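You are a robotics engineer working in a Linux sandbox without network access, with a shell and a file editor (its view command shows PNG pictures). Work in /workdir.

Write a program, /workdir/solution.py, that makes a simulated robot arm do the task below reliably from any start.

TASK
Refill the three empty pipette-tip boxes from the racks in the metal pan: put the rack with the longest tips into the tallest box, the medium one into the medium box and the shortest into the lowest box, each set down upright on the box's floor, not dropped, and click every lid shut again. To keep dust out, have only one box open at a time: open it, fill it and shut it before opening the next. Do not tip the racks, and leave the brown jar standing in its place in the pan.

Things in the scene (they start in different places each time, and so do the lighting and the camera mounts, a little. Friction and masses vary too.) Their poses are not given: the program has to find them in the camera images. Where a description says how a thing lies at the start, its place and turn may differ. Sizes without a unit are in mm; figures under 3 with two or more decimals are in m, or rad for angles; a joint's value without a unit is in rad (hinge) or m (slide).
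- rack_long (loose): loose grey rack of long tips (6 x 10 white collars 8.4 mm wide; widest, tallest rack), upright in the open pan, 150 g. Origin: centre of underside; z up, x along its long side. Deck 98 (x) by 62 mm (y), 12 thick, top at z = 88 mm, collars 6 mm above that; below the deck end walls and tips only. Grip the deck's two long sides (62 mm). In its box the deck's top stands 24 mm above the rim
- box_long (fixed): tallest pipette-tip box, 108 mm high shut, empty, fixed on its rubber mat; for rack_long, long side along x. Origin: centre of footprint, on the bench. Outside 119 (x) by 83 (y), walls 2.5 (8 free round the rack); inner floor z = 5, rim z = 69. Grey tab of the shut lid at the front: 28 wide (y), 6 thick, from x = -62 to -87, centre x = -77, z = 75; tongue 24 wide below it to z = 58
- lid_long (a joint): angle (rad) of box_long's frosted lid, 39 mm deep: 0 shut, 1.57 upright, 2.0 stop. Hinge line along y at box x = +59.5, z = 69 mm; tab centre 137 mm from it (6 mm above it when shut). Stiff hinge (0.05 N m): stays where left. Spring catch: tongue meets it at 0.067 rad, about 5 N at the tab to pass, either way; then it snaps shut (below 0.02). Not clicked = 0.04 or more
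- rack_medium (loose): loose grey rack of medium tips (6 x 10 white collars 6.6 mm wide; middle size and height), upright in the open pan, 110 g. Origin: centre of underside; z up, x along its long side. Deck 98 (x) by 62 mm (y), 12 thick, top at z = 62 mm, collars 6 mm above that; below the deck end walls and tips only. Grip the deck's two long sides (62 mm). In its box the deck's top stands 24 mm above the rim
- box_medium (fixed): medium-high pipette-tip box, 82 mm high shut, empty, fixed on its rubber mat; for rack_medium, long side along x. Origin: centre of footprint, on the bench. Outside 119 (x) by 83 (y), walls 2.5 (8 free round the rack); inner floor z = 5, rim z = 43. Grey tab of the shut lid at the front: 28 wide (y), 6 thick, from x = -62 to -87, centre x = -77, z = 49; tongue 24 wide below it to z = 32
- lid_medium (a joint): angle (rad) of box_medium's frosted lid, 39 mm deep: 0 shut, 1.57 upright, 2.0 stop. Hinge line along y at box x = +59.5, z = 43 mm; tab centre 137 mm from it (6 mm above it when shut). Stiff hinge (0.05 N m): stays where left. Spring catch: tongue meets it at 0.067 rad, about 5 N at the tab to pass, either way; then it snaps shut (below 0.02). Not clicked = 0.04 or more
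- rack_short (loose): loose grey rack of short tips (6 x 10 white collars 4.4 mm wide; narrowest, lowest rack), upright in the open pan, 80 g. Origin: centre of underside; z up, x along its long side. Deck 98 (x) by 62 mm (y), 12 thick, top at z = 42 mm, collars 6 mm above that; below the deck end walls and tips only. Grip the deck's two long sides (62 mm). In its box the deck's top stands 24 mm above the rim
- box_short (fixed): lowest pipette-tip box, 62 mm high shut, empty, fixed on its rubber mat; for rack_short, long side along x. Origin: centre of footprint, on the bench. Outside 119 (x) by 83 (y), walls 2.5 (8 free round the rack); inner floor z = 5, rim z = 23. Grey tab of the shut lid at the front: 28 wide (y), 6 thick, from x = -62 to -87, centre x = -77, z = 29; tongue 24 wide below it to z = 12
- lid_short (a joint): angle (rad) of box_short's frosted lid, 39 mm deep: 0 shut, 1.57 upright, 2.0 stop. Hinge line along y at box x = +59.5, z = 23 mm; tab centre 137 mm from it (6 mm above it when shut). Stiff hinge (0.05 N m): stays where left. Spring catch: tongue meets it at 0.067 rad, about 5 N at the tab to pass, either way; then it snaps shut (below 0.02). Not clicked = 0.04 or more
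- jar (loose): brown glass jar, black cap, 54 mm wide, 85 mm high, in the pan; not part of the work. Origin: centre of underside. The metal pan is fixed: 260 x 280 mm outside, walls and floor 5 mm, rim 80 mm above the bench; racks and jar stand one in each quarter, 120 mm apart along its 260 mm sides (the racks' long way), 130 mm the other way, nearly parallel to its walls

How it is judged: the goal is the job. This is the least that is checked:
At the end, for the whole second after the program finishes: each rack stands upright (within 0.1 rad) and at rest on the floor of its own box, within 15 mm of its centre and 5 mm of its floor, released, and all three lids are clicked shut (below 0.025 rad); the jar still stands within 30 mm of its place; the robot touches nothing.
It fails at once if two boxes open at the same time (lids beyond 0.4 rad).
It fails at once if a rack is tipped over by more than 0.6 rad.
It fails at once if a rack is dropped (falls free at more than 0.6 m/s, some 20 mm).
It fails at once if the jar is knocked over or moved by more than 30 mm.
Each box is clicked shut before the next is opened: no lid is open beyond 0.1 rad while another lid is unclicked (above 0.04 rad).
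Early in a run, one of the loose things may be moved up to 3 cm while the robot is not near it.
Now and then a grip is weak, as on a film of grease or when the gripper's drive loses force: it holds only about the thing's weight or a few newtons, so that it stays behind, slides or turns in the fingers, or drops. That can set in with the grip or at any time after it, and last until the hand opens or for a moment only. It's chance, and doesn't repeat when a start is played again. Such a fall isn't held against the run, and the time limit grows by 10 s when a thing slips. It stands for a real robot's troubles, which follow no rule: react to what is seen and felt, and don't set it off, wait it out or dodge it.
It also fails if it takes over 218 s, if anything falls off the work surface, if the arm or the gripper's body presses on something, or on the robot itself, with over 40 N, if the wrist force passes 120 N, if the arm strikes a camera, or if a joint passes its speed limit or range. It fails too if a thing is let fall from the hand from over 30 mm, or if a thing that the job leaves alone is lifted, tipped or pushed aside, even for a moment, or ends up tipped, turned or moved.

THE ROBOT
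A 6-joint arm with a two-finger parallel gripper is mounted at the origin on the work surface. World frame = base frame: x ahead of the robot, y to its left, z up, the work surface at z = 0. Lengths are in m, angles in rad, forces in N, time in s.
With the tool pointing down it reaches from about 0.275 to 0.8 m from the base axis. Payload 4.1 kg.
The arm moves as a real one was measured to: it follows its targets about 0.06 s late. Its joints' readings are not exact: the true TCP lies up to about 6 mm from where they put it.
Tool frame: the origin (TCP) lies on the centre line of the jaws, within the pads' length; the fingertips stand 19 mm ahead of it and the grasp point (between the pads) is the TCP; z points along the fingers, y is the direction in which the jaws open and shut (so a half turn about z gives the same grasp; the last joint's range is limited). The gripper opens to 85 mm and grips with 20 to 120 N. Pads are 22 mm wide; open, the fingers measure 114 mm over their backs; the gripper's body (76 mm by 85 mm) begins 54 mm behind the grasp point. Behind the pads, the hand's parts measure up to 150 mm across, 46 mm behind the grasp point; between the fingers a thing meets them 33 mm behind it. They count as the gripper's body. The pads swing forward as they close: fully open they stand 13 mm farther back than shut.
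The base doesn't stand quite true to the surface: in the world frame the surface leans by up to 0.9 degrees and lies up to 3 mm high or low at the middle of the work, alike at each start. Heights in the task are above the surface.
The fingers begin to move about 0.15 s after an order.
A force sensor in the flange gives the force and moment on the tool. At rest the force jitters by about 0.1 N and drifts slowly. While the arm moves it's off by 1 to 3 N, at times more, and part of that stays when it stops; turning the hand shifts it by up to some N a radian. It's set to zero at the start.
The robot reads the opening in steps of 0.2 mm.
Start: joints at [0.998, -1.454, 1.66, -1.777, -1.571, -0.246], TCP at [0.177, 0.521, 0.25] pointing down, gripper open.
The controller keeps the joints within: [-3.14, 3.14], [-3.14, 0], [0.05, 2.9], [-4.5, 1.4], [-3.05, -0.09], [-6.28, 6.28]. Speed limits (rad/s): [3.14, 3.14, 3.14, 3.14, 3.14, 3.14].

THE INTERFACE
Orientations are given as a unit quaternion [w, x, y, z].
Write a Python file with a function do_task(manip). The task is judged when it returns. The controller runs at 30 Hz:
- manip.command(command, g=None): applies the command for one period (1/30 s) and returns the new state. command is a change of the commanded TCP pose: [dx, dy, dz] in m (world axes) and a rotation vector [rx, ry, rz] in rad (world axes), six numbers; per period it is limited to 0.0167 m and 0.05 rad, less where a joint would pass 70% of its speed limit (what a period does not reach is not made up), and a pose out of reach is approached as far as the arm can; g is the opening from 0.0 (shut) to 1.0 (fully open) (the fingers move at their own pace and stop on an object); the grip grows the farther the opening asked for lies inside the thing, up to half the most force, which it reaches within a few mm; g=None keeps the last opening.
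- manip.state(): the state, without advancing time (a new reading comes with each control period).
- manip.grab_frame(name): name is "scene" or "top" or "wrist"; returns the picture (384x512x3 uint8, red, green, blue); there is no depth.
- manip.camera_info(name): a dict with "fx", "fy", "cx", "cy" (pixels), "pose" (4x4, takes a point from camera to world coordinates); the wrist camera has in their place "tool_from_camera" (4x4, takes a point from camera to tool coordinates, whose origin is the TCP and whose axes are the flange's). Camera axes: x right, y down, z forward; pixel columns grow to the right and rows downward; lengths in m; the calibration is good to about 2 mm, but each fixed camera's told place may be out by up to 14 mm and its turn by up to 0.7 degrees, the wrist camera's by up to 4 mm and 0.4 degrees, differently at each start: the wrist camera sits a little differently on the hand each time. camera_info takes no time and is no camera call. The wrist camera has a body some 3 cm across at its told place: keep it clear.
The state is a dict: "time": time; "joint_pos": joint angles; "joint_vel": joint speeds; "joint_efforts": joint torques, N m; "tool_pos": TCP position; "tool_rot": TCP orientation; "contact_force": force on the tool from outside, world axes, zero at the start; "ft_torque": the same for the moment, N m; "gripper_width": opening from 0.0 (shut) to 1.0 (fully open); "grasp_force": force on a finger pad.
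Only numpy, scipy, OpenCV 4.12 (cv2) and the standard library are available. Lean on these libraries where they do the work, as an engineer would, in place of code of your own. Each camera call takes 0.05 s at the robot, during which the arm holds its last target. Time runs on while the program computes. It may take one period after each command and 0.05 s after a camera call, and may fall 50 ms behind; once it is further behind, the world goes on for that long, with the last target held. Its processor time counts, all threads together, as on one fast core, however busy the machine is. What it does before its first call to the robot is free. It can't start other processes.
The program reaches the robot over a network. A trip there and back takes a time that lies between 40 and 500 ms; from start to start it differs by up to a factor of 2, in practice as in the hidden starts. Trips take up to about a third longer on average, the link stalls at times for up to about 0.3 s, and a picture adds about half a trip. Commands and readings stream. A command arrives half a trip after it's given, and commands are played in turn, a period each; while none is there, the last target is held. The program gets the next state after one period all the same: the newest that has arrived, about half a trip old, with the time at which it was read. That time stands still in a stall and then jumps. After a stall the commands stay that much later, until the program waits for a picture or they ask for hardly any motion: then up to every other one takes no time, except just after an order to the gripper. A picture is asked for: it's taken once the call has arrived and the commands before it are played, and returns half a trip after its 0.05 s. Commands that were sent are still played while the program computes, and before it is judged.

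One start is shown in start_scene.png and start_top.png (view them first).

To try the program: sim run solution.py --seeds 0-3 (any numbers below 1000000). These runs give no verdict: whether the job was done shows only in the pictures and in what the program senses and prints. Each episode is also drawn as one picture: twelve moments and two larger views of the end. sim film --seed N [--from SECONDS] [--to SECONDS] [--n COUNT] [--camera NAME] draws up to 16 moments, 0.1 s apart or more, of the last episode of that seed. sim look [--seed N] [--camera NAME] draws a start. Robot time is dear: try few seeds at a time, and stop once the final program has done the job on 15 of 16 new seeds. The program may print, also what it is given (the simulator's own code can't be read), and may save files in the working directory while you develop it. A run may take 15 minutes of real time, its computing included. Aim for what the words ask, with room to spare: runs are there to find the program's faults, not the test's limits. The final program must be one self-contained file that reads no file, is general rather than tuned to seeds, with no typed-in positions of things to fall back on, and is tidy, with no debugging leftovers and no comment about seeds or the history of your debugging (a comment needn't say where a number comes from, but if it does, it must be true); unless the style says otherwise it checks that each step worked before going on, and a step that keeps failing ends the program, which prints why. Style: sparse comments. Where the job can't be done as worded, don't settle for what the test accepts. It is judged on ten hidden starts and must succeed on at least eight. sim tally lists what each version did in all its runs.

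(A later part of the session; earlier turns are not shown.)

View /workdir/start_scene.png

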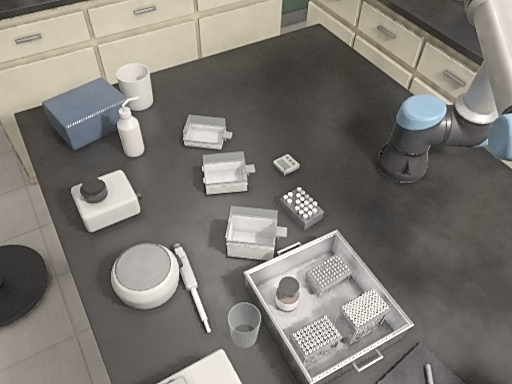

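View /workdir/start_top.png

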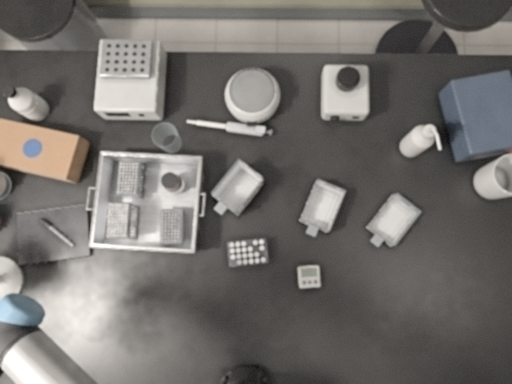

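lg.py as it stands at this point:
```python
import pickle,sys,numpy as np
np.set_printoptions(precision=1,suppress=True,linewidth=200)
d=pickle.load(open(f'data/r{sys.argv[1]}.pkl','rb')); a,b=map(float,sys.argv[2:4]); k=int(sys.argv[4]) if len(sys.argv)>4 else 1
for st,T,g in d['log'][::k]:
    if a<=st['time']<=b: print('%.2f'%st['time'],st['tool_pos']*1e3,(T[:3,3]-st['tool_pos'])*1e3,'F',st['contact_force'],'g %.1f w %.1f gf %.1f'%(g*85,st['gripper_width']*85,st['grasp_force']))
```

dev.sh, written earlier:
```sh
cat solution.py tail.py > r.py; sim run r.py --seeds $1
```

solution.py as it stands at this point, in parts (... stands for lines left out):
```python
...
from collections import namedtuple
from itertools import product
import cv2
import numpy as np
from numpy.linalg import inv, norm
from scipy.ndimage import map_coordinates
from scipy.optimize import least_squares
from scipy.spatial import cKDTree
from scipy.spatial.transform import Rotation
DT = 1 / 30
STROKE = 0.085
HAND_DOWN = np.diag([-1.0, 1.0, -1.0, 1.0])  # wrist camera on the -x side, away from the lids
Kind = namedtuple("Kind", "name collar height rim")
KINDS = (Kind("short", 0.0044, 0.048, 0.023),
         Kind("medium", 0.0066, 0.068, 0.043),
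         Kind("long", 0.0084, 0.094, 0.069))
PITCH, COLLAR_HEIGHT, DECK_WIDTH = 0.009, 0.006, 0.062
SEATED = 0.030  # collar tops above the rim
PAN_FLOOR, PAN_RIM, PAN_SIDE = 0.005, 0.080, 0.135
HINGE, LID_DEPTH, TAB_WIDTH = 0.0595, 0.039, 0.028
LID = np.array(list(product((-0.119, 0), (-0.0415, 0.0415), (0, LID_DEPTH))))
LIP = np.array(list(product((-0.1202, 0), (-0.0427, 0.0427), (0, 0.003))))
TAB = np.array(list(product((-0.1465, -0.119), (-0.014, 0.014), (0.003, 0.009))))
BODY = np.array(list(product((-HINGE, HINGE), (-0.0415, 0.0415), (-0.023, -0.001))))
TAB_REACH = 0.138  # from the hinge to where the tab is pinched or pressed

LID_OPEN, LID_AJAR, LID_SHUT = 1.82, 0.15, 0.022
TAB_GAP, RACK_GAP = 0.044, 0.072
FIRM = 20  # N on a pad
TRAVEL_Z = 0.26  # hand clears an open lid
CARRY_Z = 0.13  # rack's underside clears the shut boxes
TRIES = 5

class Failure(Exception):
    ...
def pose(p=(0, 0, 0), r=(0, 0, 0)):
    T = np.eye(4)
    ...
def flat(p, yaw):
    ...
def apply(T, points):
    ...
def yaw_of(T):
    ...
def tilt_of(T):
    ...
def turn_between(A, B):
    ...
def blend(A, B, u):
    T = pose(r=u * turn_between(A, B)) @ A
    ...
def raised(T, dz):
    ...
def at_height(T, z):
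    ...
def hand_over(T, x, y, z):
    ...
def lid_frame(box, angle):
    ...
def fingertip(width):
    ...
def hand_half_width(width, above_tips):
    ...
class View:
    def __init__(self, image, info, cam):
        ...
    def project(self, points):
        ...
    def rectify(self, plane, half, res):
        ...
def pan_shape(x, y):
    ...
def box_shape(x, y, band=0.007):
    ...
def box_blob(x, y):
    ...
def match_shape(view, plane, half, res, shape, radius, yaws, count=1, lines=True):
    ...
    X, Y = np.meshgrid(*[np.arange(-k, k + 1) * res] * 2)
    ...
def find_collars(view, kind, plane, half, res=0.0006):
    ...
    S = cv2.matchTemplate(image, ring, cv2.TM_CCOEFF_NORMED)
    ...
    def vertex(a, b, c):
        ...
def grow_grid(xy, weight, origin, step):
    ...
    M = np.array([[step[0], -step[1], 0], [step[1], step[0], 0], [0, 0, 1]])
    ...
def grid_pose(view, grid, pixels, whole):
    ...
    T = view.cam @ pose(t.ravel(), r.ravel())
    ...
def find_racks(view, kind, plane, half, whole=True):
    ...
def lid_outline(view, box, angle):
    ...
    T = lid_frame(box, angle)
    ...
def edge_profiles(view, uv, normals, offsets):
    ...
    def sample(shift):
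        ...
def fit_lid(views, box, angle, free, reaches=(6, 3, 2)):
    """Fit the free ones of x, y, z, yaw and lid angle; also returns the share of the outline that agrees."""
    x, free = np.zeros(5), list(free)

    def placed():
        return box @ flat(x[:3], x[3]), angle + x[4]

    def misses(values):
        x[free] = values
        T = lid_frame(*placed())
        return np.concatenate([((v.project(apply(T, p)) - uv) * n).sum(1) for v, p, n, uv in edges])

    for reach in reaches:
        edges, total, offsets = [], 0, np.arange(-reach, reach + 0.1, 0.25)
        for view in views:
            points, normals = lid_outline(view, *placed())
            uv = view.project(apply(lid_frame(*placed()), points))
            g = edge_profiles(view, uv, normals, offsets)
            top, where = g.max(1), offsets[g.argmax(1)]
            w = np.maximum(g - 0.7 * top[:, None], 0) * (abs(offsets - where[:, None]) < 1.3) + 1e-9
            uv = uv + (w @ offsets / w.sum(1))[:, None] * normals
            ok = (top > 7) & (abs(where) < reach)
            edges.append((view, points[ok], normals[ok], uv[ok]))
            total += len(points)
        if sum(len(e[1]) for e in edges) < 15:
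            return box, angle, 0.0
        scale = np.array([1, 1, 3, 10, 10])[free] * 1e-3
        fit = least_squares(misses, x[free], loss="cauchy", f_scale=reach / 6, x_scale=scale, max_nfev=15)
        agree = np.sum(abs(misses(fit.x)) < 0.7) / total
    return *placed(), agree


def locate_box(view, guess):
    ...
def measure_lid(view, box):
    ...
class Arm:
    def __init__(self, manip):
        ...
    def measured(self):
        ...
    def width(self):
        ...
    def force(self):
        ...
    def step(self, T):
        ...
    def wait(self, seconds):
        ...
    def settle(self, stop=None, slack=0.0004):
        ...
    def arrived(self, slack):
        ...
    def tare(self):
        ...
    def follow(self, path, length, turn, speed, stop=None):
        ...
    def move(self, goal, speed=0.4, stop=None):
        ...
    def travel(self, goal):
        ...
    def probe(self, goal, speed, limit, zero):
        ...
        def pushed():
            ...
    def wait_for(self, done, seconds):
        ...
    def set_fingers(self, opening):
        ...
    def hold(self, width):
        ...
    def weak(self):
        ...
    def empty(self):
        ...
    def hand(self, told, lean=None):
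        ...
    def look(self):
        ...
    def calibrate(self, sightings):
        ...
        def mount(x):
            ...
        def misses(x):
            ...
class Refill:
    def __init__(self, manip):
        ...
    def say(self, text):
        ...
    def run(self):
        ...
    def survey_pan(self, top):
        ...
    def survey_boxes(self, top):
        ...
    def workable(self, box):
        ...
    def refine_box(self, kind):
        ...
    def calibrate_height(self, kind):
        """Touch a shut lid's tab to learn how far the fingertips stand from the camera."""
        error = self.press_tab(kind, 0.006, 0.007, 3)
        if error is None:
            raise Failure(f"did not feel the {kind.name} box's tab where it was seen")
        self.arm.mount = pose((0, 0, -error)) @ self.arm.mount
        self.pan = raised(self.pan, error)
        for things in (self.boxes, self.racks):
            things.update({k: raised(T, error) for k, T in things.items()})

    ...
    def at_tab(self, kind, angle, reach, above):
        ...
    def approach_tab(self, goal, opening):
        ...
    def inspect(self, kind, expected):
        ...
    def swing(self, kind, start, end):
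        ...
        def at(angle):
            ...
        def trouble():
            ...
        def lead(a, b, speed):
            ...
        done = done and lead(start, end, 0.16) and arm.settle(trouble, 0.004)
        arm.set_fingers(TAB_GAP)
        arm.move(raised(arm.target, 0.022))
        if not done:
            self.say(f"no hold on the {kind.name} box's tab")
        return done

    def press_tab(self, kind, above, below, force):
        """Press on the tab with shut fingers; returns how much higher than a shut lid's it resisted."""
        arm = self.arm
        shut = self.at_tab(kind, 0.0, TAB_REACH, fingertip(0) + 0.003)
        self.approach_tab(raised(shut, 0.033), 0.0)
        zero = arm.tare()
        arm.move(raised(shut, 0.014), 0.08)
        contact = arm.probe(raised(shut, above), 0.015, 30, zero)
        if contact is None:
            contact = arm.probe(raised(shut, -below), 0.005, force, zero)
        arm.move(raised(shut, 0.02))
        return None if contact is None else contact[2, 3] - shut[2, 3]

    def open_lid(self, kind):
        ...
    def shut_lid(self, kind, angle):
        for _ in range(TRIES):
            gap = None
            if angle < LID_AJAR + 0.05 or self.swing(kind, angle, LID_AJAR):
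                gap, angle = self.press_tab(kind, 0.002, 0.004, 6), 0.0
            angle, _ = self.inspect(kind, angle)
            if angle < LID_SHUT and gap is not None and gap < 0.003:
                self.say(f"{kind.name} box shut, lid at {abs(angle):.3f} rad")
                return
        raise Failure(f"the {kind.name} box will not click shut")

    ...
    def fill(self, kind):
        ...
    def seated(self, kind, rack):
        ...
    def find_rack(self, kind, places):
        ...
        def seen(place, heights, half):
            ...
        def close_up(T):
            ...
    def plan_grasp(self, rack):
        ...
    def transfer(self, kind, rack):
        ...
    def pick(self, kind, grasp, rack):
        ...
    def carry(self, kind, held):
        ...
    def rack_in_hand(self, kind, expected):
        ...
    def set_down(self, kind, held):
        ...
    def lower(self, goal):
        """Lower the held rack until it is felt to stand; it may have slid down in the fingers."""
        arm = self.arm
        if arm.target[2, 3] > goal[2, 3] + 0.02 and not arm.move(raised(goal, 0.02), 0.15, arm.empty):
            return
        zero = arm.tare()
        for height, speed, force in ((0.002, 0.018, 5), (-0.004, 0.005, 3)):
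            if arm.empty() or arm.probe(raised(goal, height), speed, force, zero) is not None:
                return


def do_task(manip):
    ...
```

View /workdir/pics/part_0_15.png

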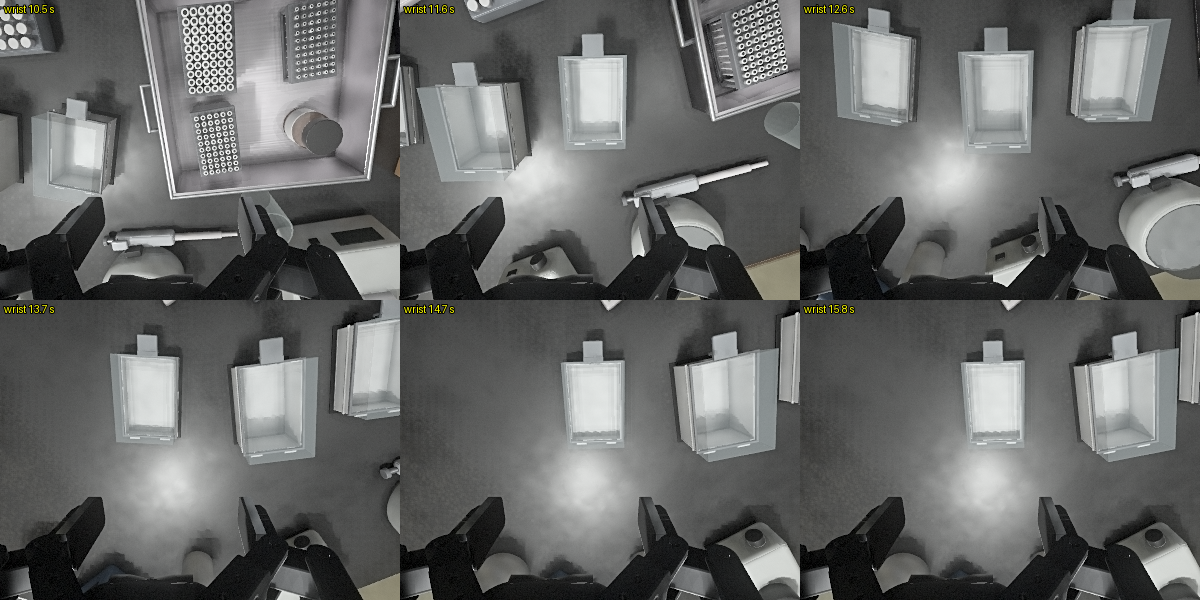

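```bash
cd /workdir; python3 - <<'E'
s=open('solution.py').read()
def rep(a,b):
    global s
    assert s.count(a)==1,(s.count(a),a); s=s.replace(a,b)
rep("""        scale = np.array([1, 1, 3, 10, 10])[free] * 1e-3
        fit = least_squares(misses, x[free], loss="cauchy", f_scale=reach / 6, x_scale=scale, max_nfev=15)
""","""        fit = least_squares(misses, x[free], bounds=(-limit, limit), x_scale=limit,
                            loss="cauchy", f_scale=reach / 6, max_nfev=20)
""")
rep("    x, free = np.zeros(5), list(free)\n","    x, free = np.zeros(5), list(free)\n    limit = np.array([0.015, 0.015, 0.025, 0.15, 0.15])[free]\n")
rep("self.press_tab(kind, 0.006, 0.007, 3)","self.press_tab(kind, 0.006, 0.007)")
rep("self.press_tab(kind, 0.002, 0.004, 6)","self.press_tab(kind, 0.002, 0.004)")
rep("def press_tab(self, kind, above, below, force)","def press_tab(self, kind, above, below)")
rep("raised(shut, -below), 0.005, force, zero)","raised(shut, -below), 0.005, 5, zero)")
rep("(-0.004, 0.005, 3))","(-0.004, 0.004, 3))")
rep("1.82, 0.15, 0.022","1.82, 0.15, 0.025")
open('solution.py','w').write(s)
E
bash dev.sh 15,19,21,29 | sed 's/np.float64//g'
```

```text
seed 15: ran (133.41 s, 3.13 s of it while the program computed)
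  peaks (forces smoothed over 0.04 s; joint_speed as a share of its limit): {'wrist_N': 38.25, 'joint_speed': 0.39}
  printed:
             8.9 survey_pan (([3.4, 1.7, 0.6], [0.01, 0.001, 0.006]), array([-0.0001, -0.0031]), [([-59.2, 69.9, -26.3], [0.066, 0.001, 0.007]), ([59.8, -68.1, -7.4], [0.058, 0.002, 0.003]), ([-58.5, -69.7, 18.8], [-0.021, 0.002, 0.004])])
            11.4 locate_box (([549.8, -26.9, 45.9], [-0.39, 0.0, 0.0]), (1.0))
            12.9 locate_box (([518.2, -187.4, 70.4], [-0.396, 0.0, 0.0]), (0.91))
            14.3 locate_box (([421.8, -332.5, 23.4], [-0.579, 0.0, 0.0]), (0.92))
            21.4 press_tab -2.5
            28.2 measure_lid [1.79  0.765]
      28.2 s  short box open, lid at 1.79 rad
            31.8 find_rack ([453.3, 335.5, 55.7], [-0.004, 0.0, 0.0])
            31.8 plan_grasp ([-0.2, -2.5, -1.7], ([-59.1, 70.2, -26.3], [0.066, 0.0, 0.0]))
      36.1 s  no hold on the short rack
            38.9 find_rack ([453.2, 332.5, 55.5], [-0.014, 0.0, 0.0])
            38.9 plan_grasp ([-0.1, -2.5, -4.7], ([-59.0, 67.3, -26.5], [0.056, 0.0, 0.0]))
            45.8 rack_in_hand ([-0.2, -0.1, -0.7], [-0.008, 0.006, 0.004])
            51.4 measure_lid [1.79 0.8 ]
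      51.4 s  short rack seated
            60.2 press_tab 0.1
            62.0 measure_lid [0.    0.917]
      62.0 s  short box shut, lid at 0.000 rad
            72.2 measure_lid [1.793 0.765]
      72.2 s  long box open, lid at 1.79 rad
            74.8 find_rack ([443.8, 196.0, 100.9], [-0.091, 0.0, 0.0])
            74.8 plan_grasp ([0.0, 0.0, -10.7], ([-58.8, -69.5, 18.9], [-0.021, 0.0, 0.0]))
            81.0 rack_in_hand ([0.2, -0.1, -0.9], [-0.001, 0.004, 0.004])
            86.7 measure_lid [1.793 0.776]
      86.7 s  long rack seated
            95.7 press_tab -0.1
            97.6 measure_lid [0.001 0.931]
      97.6 s  long box shut, lid at 0.001 rad
           107.5 measure_lid [1.785 0.753]
     107.5 s  medium box open, lid at 1.79 rad
           109.8 find_rack ([562.2, 189.2, 74.3], [-0.012, 0.0, 0.0])
           109.8 plan_grasp ([0.0, 0.0, -10.7], ([59.8, -68.1, -7.7], [0.058, 0.0, 0.0]))
           115.3 rack_in_hand ([0.1, -0.1, -0.7], [-0.001, 0.003, 0.005])
           121.2 measure_lid [1.786 0.753]
     121.2 s  medium rack seated
           130.0 press_tab -0.4
           131.8 measure_lid [-0.001  1.   ]
     131.8 s  medium box shut, lid at 0.001 rad
     131.8 s  all three boxes are filled and shut
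    weak [35.0, 35.1, 35.2, 77.6]
    peakF [(21, 24), (42, 26), (60, 21), (96, 42), (130, 22)]
    tag 6003
seed 19: ran (124.32 s, 3.12 s of it while the program computed)
  peaks (forces smoothed over 0.04 s; joint_speed as a share of its limit): {'wrist_N': 18.58, 'joint_speed': 0.39}
  printed:
             8.5 survey_pan (([1.7, -1.0, -0.3], [0.005, 0.0, -0.004]), array([-0.0005, -0.0034]), [([-61.2, 66.8, -26.5], [0.021, 0.003, 0.009]), ([59.2, -65.0, -7.5], [-0.009, 0.004, 0.004]), ([-61.6, -62.1, 19.0], [0.008, 0.002, 0.003])])
            11.2 locate_box (([543.2, -80.2, 24.3], [-0.384, 0.0, 0.0]), (1.0))
            12.6 locate_box (([500.4, -255.8, 69.6], [-0.478, 0.0, 0.0]), (1.0))
            13.9 locate_box (([386.2, -384.8, 42.7], [-0.441, 0.0, 0.0]), (1.0))
            20.8 press_tab -1.3
            27.5 measure_lid [1.787 0.8  ]
      27.5 s  medium box open, lid at 1.79 rad
            30.7 find_rack ([529.5, 214.1, 74.1], [-0.098, 0.0, 0.0])
            30.7 plan_grasp ([0.0, 0.0, -10.7], ([59.1, -65.1, -7.6], [-0.008, 0.0, 0.0]))
            37.4 rack_in_hand ([0.3, -0.2, -0.8], [-0.001, 0.004, 0.005])
            43.1 measure_lid [1.787 0.847]
      43.1 s  medium rack seated
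            51.4 press_tab 0.0
            53.2 measure_lid [-0.003  1.   ]
      53.2 s  medium box shut, lid at 0.003 rad
            63.1 measure_lid [1.786 0.706]
      63.1 s  long box open, lid at 1.79 rad
            65.7 find_rack ([409.4, 228.1, 100.8], [-0.082, 0.0, 0.0])
            65.7 plan_grasp ([0.0, 0.0, -10.7], ([-61.8, -62.0, 19.1], [0.008, 0.0, 0.0]))
            72.2 rack_in_hand ([0.2, -0.2, -0.9], [-0.001, 0.007, 0.005])
            77.7 measure_lid [1.786 0.671]
      77.7 s  long rack seated
            86.1 press_tab -0.4
            87.8 measure_lid [-0.002  1.   ]
      87.8 s  long box shut, lid at 0.002 rad
            97.6 measure_lid [1.787 0.6  ]
      97.6 s  short box open, lid at 1.79 rad
           100.5 find_rack ([421.8, 356.6, 55.5], [-0.069, 0.0, 0.0])
           100.5 plan_grasp ([-0.1, -2.5, -4.7], ([-61.0, 67.1, -26.3], [0.021, 0.0, 0.0]))
           106.6 rack_in_hand ([0.0, -0.2, -1.0], [-0.007, 0.005, 0.004])
           112.3 measure_lid [1.787 0.635]
     112.3 s  short rack seated
           121.0 press_tab 0.1
           122.7 measure_lid [-0.001  1.   ]
     122.7 s  short box shut, lid at 0.001 rad
     122.7 s  all three boxes are filled and shut
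    peakF [(21, 20)]
    tag 1698
seed 21: ran (127.8 s, 3.17 s of it while the program computed)
  peaks (forces smoothed over 0.04 s; joint_speed as a share of its limit): {'wrist_N': 22.08, 'joint_speed': 0.39}
  printed:
             8.7 survey_pan (([0.3, 1.9, 0.7], [0.01, -0.005, 0.001]), array([-0.0013, -0.0031]), [([64.0, 66.7, -26.9], [0.023, 0.007, 0.003]), ([56.7, -69.2, -7.8], [0.017, 0.002, 0.007]), ([-55.6, 62.1, 19.6], [-0.073, 0.002, 0.012])])
            11.3 locate_box (([533.6, -12.5, 24.7], [-0.494, 0.0, 0.0]), (1.0))
            12.9 locate_box (([516.9, -225.3, 43.8], [-0.598, 0.0, 0.0]), (1.0))
            14.4 locate_box (([395.5, -385.3, 69.0], [-0.502, 0.0, 0.0]), (1.0))
            21.1 press_tab -1.4
            27.9 measure_lid [1.791 0.553]
      27.9 s  long box open, lid at 1.79 rad
            31.2 find_rack ([459.4, 317.5, 101.8], [-0.163, 0.0, 0.0])
            31.2 plan_grasp ([-0.0, 0.0, -10.7], ([-55.5, 62.3, 19.9], [-0.073, 0.0, 0.0]))
            38.4 rack_in_hand ([0.2, -0.2, -1.0], [-0.001, 0.008, 0.006])
            44.0 measure_lid [1.792 0.553]
      44.0 s  long rack seated
            53.0 press_tab 0.0
            54.8 measure_lid [-0.002  1.   ]
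      54.8 s  long box shut, lid at 0.002 rad
            65.1 measure_lid [1.786 0.624]
      65.1 s  medium box open, lid at 1.79 rad
            68.0 find_rack ([559.1, 176.4, 74.3], [-0.073, 0.0, 0.0])
            68.0 plan_grasp ([0.0, 0.0, -10.7], ([56.5, -69.3, -7.7], [0.017, 0.0, 0.0]))
            74.1 rack_in_hand ([0.3, -0.3, -1.0], [-0.001, 0.004, 0.007])
            79.8 measure_lid [1.787 0.588]
      79.8 s  medium rack seated
            88.8 press_tab -0.2
            90.6 measure_lid [0. 1.]
      90.6 s  medium box shut, lid at 0.000 rad
           101.0 measure_lid [1.788 0.765]
     101.0 s  short box open, lid at 1.79 rad
           103.7 find_rack ([579.0, 311.0, 55.5], [-0.069, 0.0, 0.0])
           103.7 plan_grasp ([-0.1, -2.5, -4.7], ([64.2, 66.6, -26.5], [0.021, 0.0, 0.0]))
           109.6 rack_in_hand ([0.1, -0.2, -1.2], [-0.005, 0.006, 0.007])
           115.4 measure_lid [1.789 0.741]
     115.4 s  short rack seated
           124.3 press_tab -0.1
           126.1 measure_lid [-0.  1.]
     126.1 s  short box shut, lid at 0.000 rad
     126.1 s  all three boxes are filled and shut
    weak [46.8, 96.5]
    peakF [(21, 20), (53, 24), (71, 21), (89, 21), (124, 21)]
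    tag 5743
seed 29: ran (139.38 s, 3.1 s of it while the program computed)
  peaks (forces smoothed over 0.04 s; joint_speed as a share of its limit): {'wrist_N': 28.49, 'joint_speed': 0.41}
  printed:
             8.9 survey_pan (([0.2, -1.5, -0.5], [0.015, -0.002, -0.0]), array([ 0.    , -0.0035]), [([-57.1, 69.6, -26.2], [-0.044, -0.0, 0.006]), ([62.5, -65.0, -7.6], [0.024, 0.003, 0.004]), ([-63.0, -70.7, 18.8], [-0.013, 0.003, 0.001])])
            11.5 locate_box (([548.4, -16.6, 26.8], [-0.472, 0.0, 0.0]), (1.0))
            13.2 locate_box (([577.4, -264.3, 45.5], [-0.533, 0.0, 0.0]), (1.0))
            14.7 locate_box (([444.6, -421.6, 70.0], [-0.456, 0.0, 0.0]), (1.0))
            21.9 press_tab -2.7
            29.1 measure_lid [1.789 0.682]
      29.1 s  long box open, lid at 1.79 rad
            32.2 find_rack ([434.2, 201.0, 101.0], [-0.153, 0.0, 0.0])
            32.2 plan_grasp ([-0.0, 0.0, -10.7], ([-63.2, -70.5, 19.0], [-0.013, 0.0, 0.0]))
            39.2 rack_in_hand ([0.1, 0.2, -1.0], [-0.001, 0.009, 0.005])
            45.1 measure_lid [1.79  0.647]
      45.1 s  long rack seated
            54.1 press_tab 0.1
            55.9 measure_lid [-0.001  0.959]
      55.9 s  long box shut, lid at 0.001 rad
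            66.5 measure_lid [1.785 0.706]
      66.5 s  medium box open, lid at 1.78 rad
            69.5 find_rack ([559.4, 188.8, 74.1], [-0.115, 0.0, 0.0])
            69.5 plan_grasp ([0.0, 0.0, -10.7], ([62.5, -65.1, -7.9], [0.025, 0.0, 0.0]))
      73.8 s  no hold on the medium rack
            76.6 find_rack ([559.5, 188.7, 74.2], [-0.125, 0.0, 0.0])
            76.6 plan_grasp ([0.0, 0.0, -10.7], ([62.6, -65.2, -7.8], [0.015, 0.0, 0.0]))
            83.1 rack_in_hand ([0.1, 0.2, -0.8], [-0.001, 0.006, 0.004])
            89.3 measure_lid [1.786 0.718]
      89.3 s  medium rack seated
            98.7 press_tab -0.4
           100.6 measure_lid [-0.     0.951]
     100.6 s  medium box shut, lid at 0.000 rad
           111.5 measure_lid [1.786 0.647]
     111.5 s  short box open, lid at 1.79 rad
           114.5 find_rack ([460.0, 339.1, 55.5], [-0.184, 0.0, 0.0])
           114.5 plan_grasp ([0.1, -2.5, -2.7], ([-56.9, 69.8, -26.5], [-0.044, 0.0, 0.0]))
           120.8 rack_in_hand ([0.0, 0.1, -0.9], [-0.006, 0.007, 0.003])
           126.7 measure_lid [1.787 0.624]
     126.7 s  short rack seated
           135.9 press_tab -0.1
           137.7 measure_lid [-0.001  0.993]
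     137.7 s  short box shut, lid at 0.001 rad
     137.7 s  all three boxes are filled and shut
    weak [35.1, 72.8, 73.0]
    peakF [(22, 25), (35, 29), (54, 23), (72, 20), (99, 32), (118, 26), (125, 27), (135, 24), (136, 27)]
    tag 3656
seed 15 drawn, picture: /workdir/pics/film_13_15.png
seed 19 drawn, picture: /workdir/pics/film_13_19.png
seed 21 drawn, picture: /workdir/pics/film_13_21.png
seed 29 drawn, picture: /workdir/pics/film_13_29.png
4 run
```

```bash
cd /workdir; python3 lg.py 6003 94.8 96 2; echo; python3 lg.py 6003 34.6 36 2; echo; python3 lg.py 3656 72.3 73.6 2
cat > inj.py <<'E'

_cmd=Spy.command; _st=dict(n=0,used=set(),left=0,phase=None)
def _mark(name):
    f=getattr(Refill,name)
    def g(self,*a):
        _st['phase']=(name,a[0].name,name=='swing' and a[2]>1); _st['n']=0
        try: return f(self,*a)
        finally: _st['phase']=None
    setattr(Refill,name,g)
_mark('swing');_mark('carry')
def _inj(s,c,g=None):
    ph=_st['phase']
    if ph and s.job.arm.state['grasp_force']>30: _st['n']+=1
    at={('swing','medium',True):38,('swing','long',False):22,('swing','long',True):2,('carry','short',False):DROP}.get(ph)
    if at and _st['n']>=at and ph not in _st['used']: _st['used'].add(ph); _st['left']=9; print('INJECT',ph,s.job.arm.state['time'])
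    if _st['left']>0: _st['left']-=1; g=g+.13
    return _cmd(s,c,g)
Spy.command=_inj
DROP=30
E
cat solution.py tail.py inj.py > r.py; sim run r.py --seeds 19 | sed 's/np.float64//g'
```

```text
94.96 [ 445.8 -157.1   97.4] [ 0.   0.  -1.4] F [-2.9 -0.7  0.7] g 0.0 w 0.0 gf 0.0
95.01 [ 445.8 -157.1   97.4] [ 0.  -0.  -1.8] F [-2.9 -0.8  0.6] g 0.0 w 0.0 gf 0.0
95.08 [ 445.8 -157.1   97.2] [ 0.  -0.  -1.9] F [-2.9 -0.8  0.9] g 0.0 w 0.0 gf 0.1
95.14 [ 445.8 -157.1   97. ] [ 0. -0. -2.] F [-3.1 -0.8  0.3] g 0.0 w 0.0 gf 0.1
95.22 [ 445.8 -157.1   96.6] [ 0.  -0.  -1.9] F [-2.9 -0.7  0.8] g 0.0 w 0.0 gf 0.1
95.27 [ 445.8 -157.1   96.4] [ 0. -0. -2.] F [-2.8 -0.6  0.6] g 0.0 w 0.0 gf 0.1
95.32 [ 445.8 -157.1   96.2] [ 0.   0.  -2.1] F [-4.3 -0.1  4.6] g 0.0 w 0.0 gf 2.0
95.42 [ 445.8 -157.1   95.8] [ 0.   0.  -2.2] F [-8.1  1.8 11.9] g 0.0 w 0.0 gf 5.6
95.49 [ 445.9 -157.1   95.7] [-0.   0.  -0.1] F [-10.3   3.1  16.3] g 0.0 w 0.0 gf 7.8
95.56 [ 445.9 -157.2   95.5] [-0.   0.1  0.7] F [-12.2   4.3  20.6] g 0.0 w 0.0 gf 10.0
95.62 [ 445.9 -157.2   95.3] [-0.   0.1  7.7] F [-14.6   5.1  24.8] g 0.0 w 0.0 gf 12.2
95.67 [ 445.9 -157.2   95.2] [-0.   0.1 18.3] F [-16.2   5.9  28.3] g 0.0 w 0.0 gf 13.9
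95.76 [ 445.9 -157.2   95. ] [-0.   0.1 21. ] F [-19.1   7.3  33.8] g 0.0 w 0.0 gf 16.7
95.82 [ 445.9 -157.2   95. ] [-0.   0.1 22. ] F [-18.5   7.2  33.3] g 0.0 w 0.0 gf 16.6
95.87 [ 445.8 -157.1   95.8] [ 0.   0.  27.8] F [-10.2   3.2  12.2] g 0.0 w 0.0 gf 5.7
95.95 [ 445.7 -157.    97. ] [ 0.1 -0.1 42. ] F [-2.5 -1.5 -1.3] g 0.0 w 0.0 gf 0.0

34.61 [453.1 333.   54. ] [ 0. -0.  0.] F [-3.2 -1.9  0.7] g 56.0 w 66.0 gf 0.0
34.61 [453.1 333.   54. ] [ 0. -0.  0.] F [-3.2 -1.9  0.7] g 56.0 w 66.0 gf 0.0
34.78 [453.2 333.1  54.2] [-0.2 -0.1 -0.2] F [-3.9 -2.1  6.3] g 56.0 w 60.7 gf 34.1
34.84 [453.4 333.2  54.5] [-0.3 -0.2 -0.5] F [-3.8 -2.1  8.2] g 56.0 w 59.9 gf 64.3
34.92 [453.4 333.1  54.6] [-0.3 -0.2  0.6] F [-4.  -1.9  8. ] g 56.0 w 59.9 gf 64.3
34.98 [453.4 333.1  54.5] [-0.3 -0.1  4.7] F [-3.2 -2.   6.6] g 56.0 w 59.9 gf 65.0
35.05 [453.1 333.   54.1] [-0.  -0.  12.3] F [-3.4 -1.7 -0.3] g 56.0 w 61.5 gf 6.5
35.10 [453.1 333.   54. ] [-0.  -0.  16.9] F [-3.  -1.9  0.5] g 56.0 w 61.6 gf 3.2
35.17 [453.1 333.   54. ] [ 0.  -0.  16.9] F [-3.3 -1.7 -0.2] g 56.0 w 61.6 gf 2.8
35.17 [453.1 333.   54.1] [ 0.  -0.  16.8] F [-3.2 -1.7 -0.3] g 56.0 w 61.6 gf 2.8
35.31 [452.9 332.9  58.6] [ 0.2  0.1 12.3] F [-3.3 -2.  -1.2] g 56.0 w 61.6 gf 2.0
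35.38 [452.9 332.9  66.5] [0.2 0.1 4.4] F [-3.4 -1.6 -0.6] g 56.0 w 58.6 gf 0.0
35.45 [453.4 333.2  71.1] [-0.3 -0.2 -0.2] F [-2.1 -1.   1.1] g 56.0 w 56.0 gf 0.0
35.51 [453.2 333.1  71.3] [-0.1 -0.1 -0.3] F [-2.8 -1.2  0.2] g 56.0 w 56.0 gf 0.0
35.58 [453.1 333.   71. ] [-0.  -0.  -0.1] F [-2.6 -1.3  0.2] g 56.0 w 56.0 gf 0.0
35.65 [453.1 333.   70.9] [ 0. -0. -0.] F [-2.9 -1.5  0.2] g 72.0 w 56.0 gf 0.0
35.72 [453.1 333.   70.9] [ 0. -0.  0.] F [-2.7 -1.6  0.4] g 72.0 w 56.0 gf 0.0
35.78 [453.1 333.   70.9] [ 0. -0. -0.] F [-2.8 -1.6  0.3] g 72.0 w 56.0 gf 0.0
35.85 [453.1 333.   70.9] [ 0. -0.  0.] F [-2.6 -1.5  0.4] g 72.0 w 56.0 gf 0.0
35.92 [453.  333.   70.9] [ 0. -0.  0.] F [-2.8 -1.5  0.3] g 72.0 w 56.0 gf 0.0
35.96 [453.  333.   70.9] [ 0. -0.  0.] F [-2.8 -1.5  0.3] g 72.0 w 58.4 gf 0.0

72.33 [559.4 188.9  63.4] [ 0. -0. -0.] F [-7.7  0.1  0.2] g 56.0 w 66.8 gf 0.0
72.35 [559.4 188.9  63.4] [ 0. -0.  0.] F [-7.7  0.1  0.1] g 56.0 w 65.5 gf 0.0
72.45 [559.6 188.9  63.8] [-0.2 -0.  -0.4] F [-12.8  -0.1  15.9] g 56.0 w 60.5 gf 61.1
72.53 [559.7 188.9  63.9] [-0.3 -0.1 -0.4] F [-8.1  0.2  5.4] g 56.0 w 60.4 gf 65.4
72.58 [559.7 188.9  63.9] [-0.3 -0.   0.7] F [-8.2  0.2  5.7] g 56.0 w 60.4 gf 65.4
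72.62 [559.7 188.9  63.9] [-0.3 -0.1  4.9] F [-8.3  0.1  5.2] g 56.0 w 60.4 gf 65.4
72.67 [559.7 188.9  63.8] [-0.3 -0.  12.2] F [-8.2  0.1  4.8] g 56.0 w 60.4 gf 65.4
72.73 [559.4 188.9  63.6] [-0. -0. 22.] F [-7.8  0.2 -0.5] g 56.0 w 61.5 gf 10.8
72.85 [559.1 188.8  66.9] [ 0.3  0.  23.4] F [-7.8  0.  -2. ] g 56.0 w 61.5 gf 7.5
72.92 [559.1 188.8  74.1] [ 0.3  0.  11.5] F [-8.3 -0.4 -1.3] g 56.0 w 61.5 gf 5.6
72.98 [559.2 188.8  82. ] [0.2 0.  1.4] F [-7.7 -0.5 -0.6] g 56.0 w 61.3 gf 2.2
73.05 [559.8 188.9  89.9] [-0.4 -0.1 -6.5] F [-8.2 -0.4  3.8] g 56.0 w 56.1 gf 0.0
73.08 [560.  189.   90.2] [-0.7 -0.1 -6.8] F [-8.1 -0.2  2.5] g 56.0 w 56.0 gf 0.0
73.17 [559.4 188.9  84.4] [ 0. -0. -1.] F [-7.9 -0.9 -1.4] g 56.0 w 56.0 gf 0.0
73.26 [559.3 188.8  83.2] [ 0.1 -0.   0.2] F [-7.7 -0.1  0.2] g 56.0 w 56.0 gf 0.0
73.32 [559.3 188.8  83.3] [ 0.  -0.   0.1] F [-7.9 -0.1  0.3] g 56.0 w 56.0 gf 0.0
73.37 [559.4 188.8  83.4] [ 0. -0.  0.] F [-7.9 -0.   0.3] g 72.0 w 56.0 gf 0.0
73.46 [559.4 188.8  83.4] [ 0. -0. -0.] F [-7.4 -0.2  0.3] g 72.0 w 56.0 gf 0.0
73.52 [559.4 188.8  83.4] [0. 0. 0.] F [-7.8 -0.1  0.1] g 72.0 w 56.0 gf 0.0
73.59 [559.4 188.8  83.4] [ 0. -0. -0.] F [-7.7  0.1  0.1] g 72.0 w 56.0 gf 0.0
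seed 19: ran (142.82 s, 3.14 s of it while the program computed)
  peaks (forces smoothed over 0.04 s; joint_speed as a share of its limit): {'wrist_N': 21.46, 'joint_speed': 0.41}
  printed:
             8.5 survey_pan (([1.7, -0.9, -0.3], [0.005, 0.0, -0.003]), array([-0.0007, -0.0035]), [([-61.1, 66.8, -26.5], [0.021, 0.003, 0.009]), ([59.2, -65.1, -7.4], [-0.009, 0.004, 0.004]), ([-61.6, -62.1, 19.0], [0.008, 0.002, 0.003])])
            11.2 locate_box (([543.2, -80.2, 24.3], [-0.384, 0.0, 0.0]), (1.0))
            12.6 locate_box (([500.4, -255.9, 69.6], [-0.478, 0.0, 0.0]), (1.0))
            13.9 locate_box (([386.3, -384.9, 42.7], [-0.441, 0.0, 0.0]), (1.0))
            20.7 press_tab -1.3
    INJECT ('swing', 'medium', True) 24.1
      25.5 s  no hold on the medium box's tab
            26.5 measure_lid [0.763 0.859]
            32.5 measure_lid [1.809 0.741]
      32.5 s  medium box open, lid at 1.81 rad
            35.8 find_rack ([529.6, 214.1, 74.2], [-0.099, 0.0, 0.0])
            35.8 plan_grasp ([0.0, -0.0, -10.7], ([59.2, -65.2, -7.6], [-0.009, 0.0, 0.0]))
            42.5 rack_in_hand ([0.2, -0.2, -0.8], [-0.001, 0.004, 0.005])
            47.9 measure_lid [1.81  0.767]
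      47.9 s  medium rack seated
            56.7 press_tab 0.1
            58.4 measure_lid [-0.002  1.   ]
      58.4 s  medium box shut, lid at 0.002 rad
    INJECT ('swing', 'long', True) 63.9417
      65.3 s  no hold on the long box's tab
            67.1 measure_lid [0.015 1.   ]
            74.6 measure_lid [1.786 0.671]
      74.6 s  long box open, lid at 1.79 rad
            77.3 find_rack ([409.4, 228.1, 100.8], [-0.082, 0.0, 0.0])
            77.3 plan_grasp ([0.0, 0.0, -10.7], ([-61.7, -62.0, 19.1], [0.008, 0.0, 0.0]))
            83.5 rack_in_hand ([0.2, -0.2, -1.0], [-0.001, 0.007, 0.004])
            89.1 measure_lid [1.787 0.682]
      89.1 s  long rack seated
    INJECT ('swing', 'long', False) 92.6333
      94.3 s  no hold on the long box's tab
            96.0 measure_lid [0.982 0.955]
           103.8 press_tab -0.3
           105.5 measure_lid [-0.  1.]
     105.5 s  long box shut, lid at 0.000 rad
           115.3 measure_lid [1.788 0.588]
     115.3 s  short box open, lid at 1.79 rad
           118.3 find_rack ([421.8, 356.6, 55.5], [-0.069, 0.0, 0.0])
           118.3 plan_grasp ([-0.1, -2.5, -4.7], ([-61.0, 67.1, -26.3], [0.021, 0.0, 0.0]))
    INJECT ('carry', 'short', False) 123.0583
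     124.2 s  no hold on the short rack
     141.3 s  stopped: cannot find the short rack standing anywhere
    peakF [(57, 23)]
    tag 1698
seed 19 drawn, picture: /workdir/pics/film_14_19.png
1 run
```

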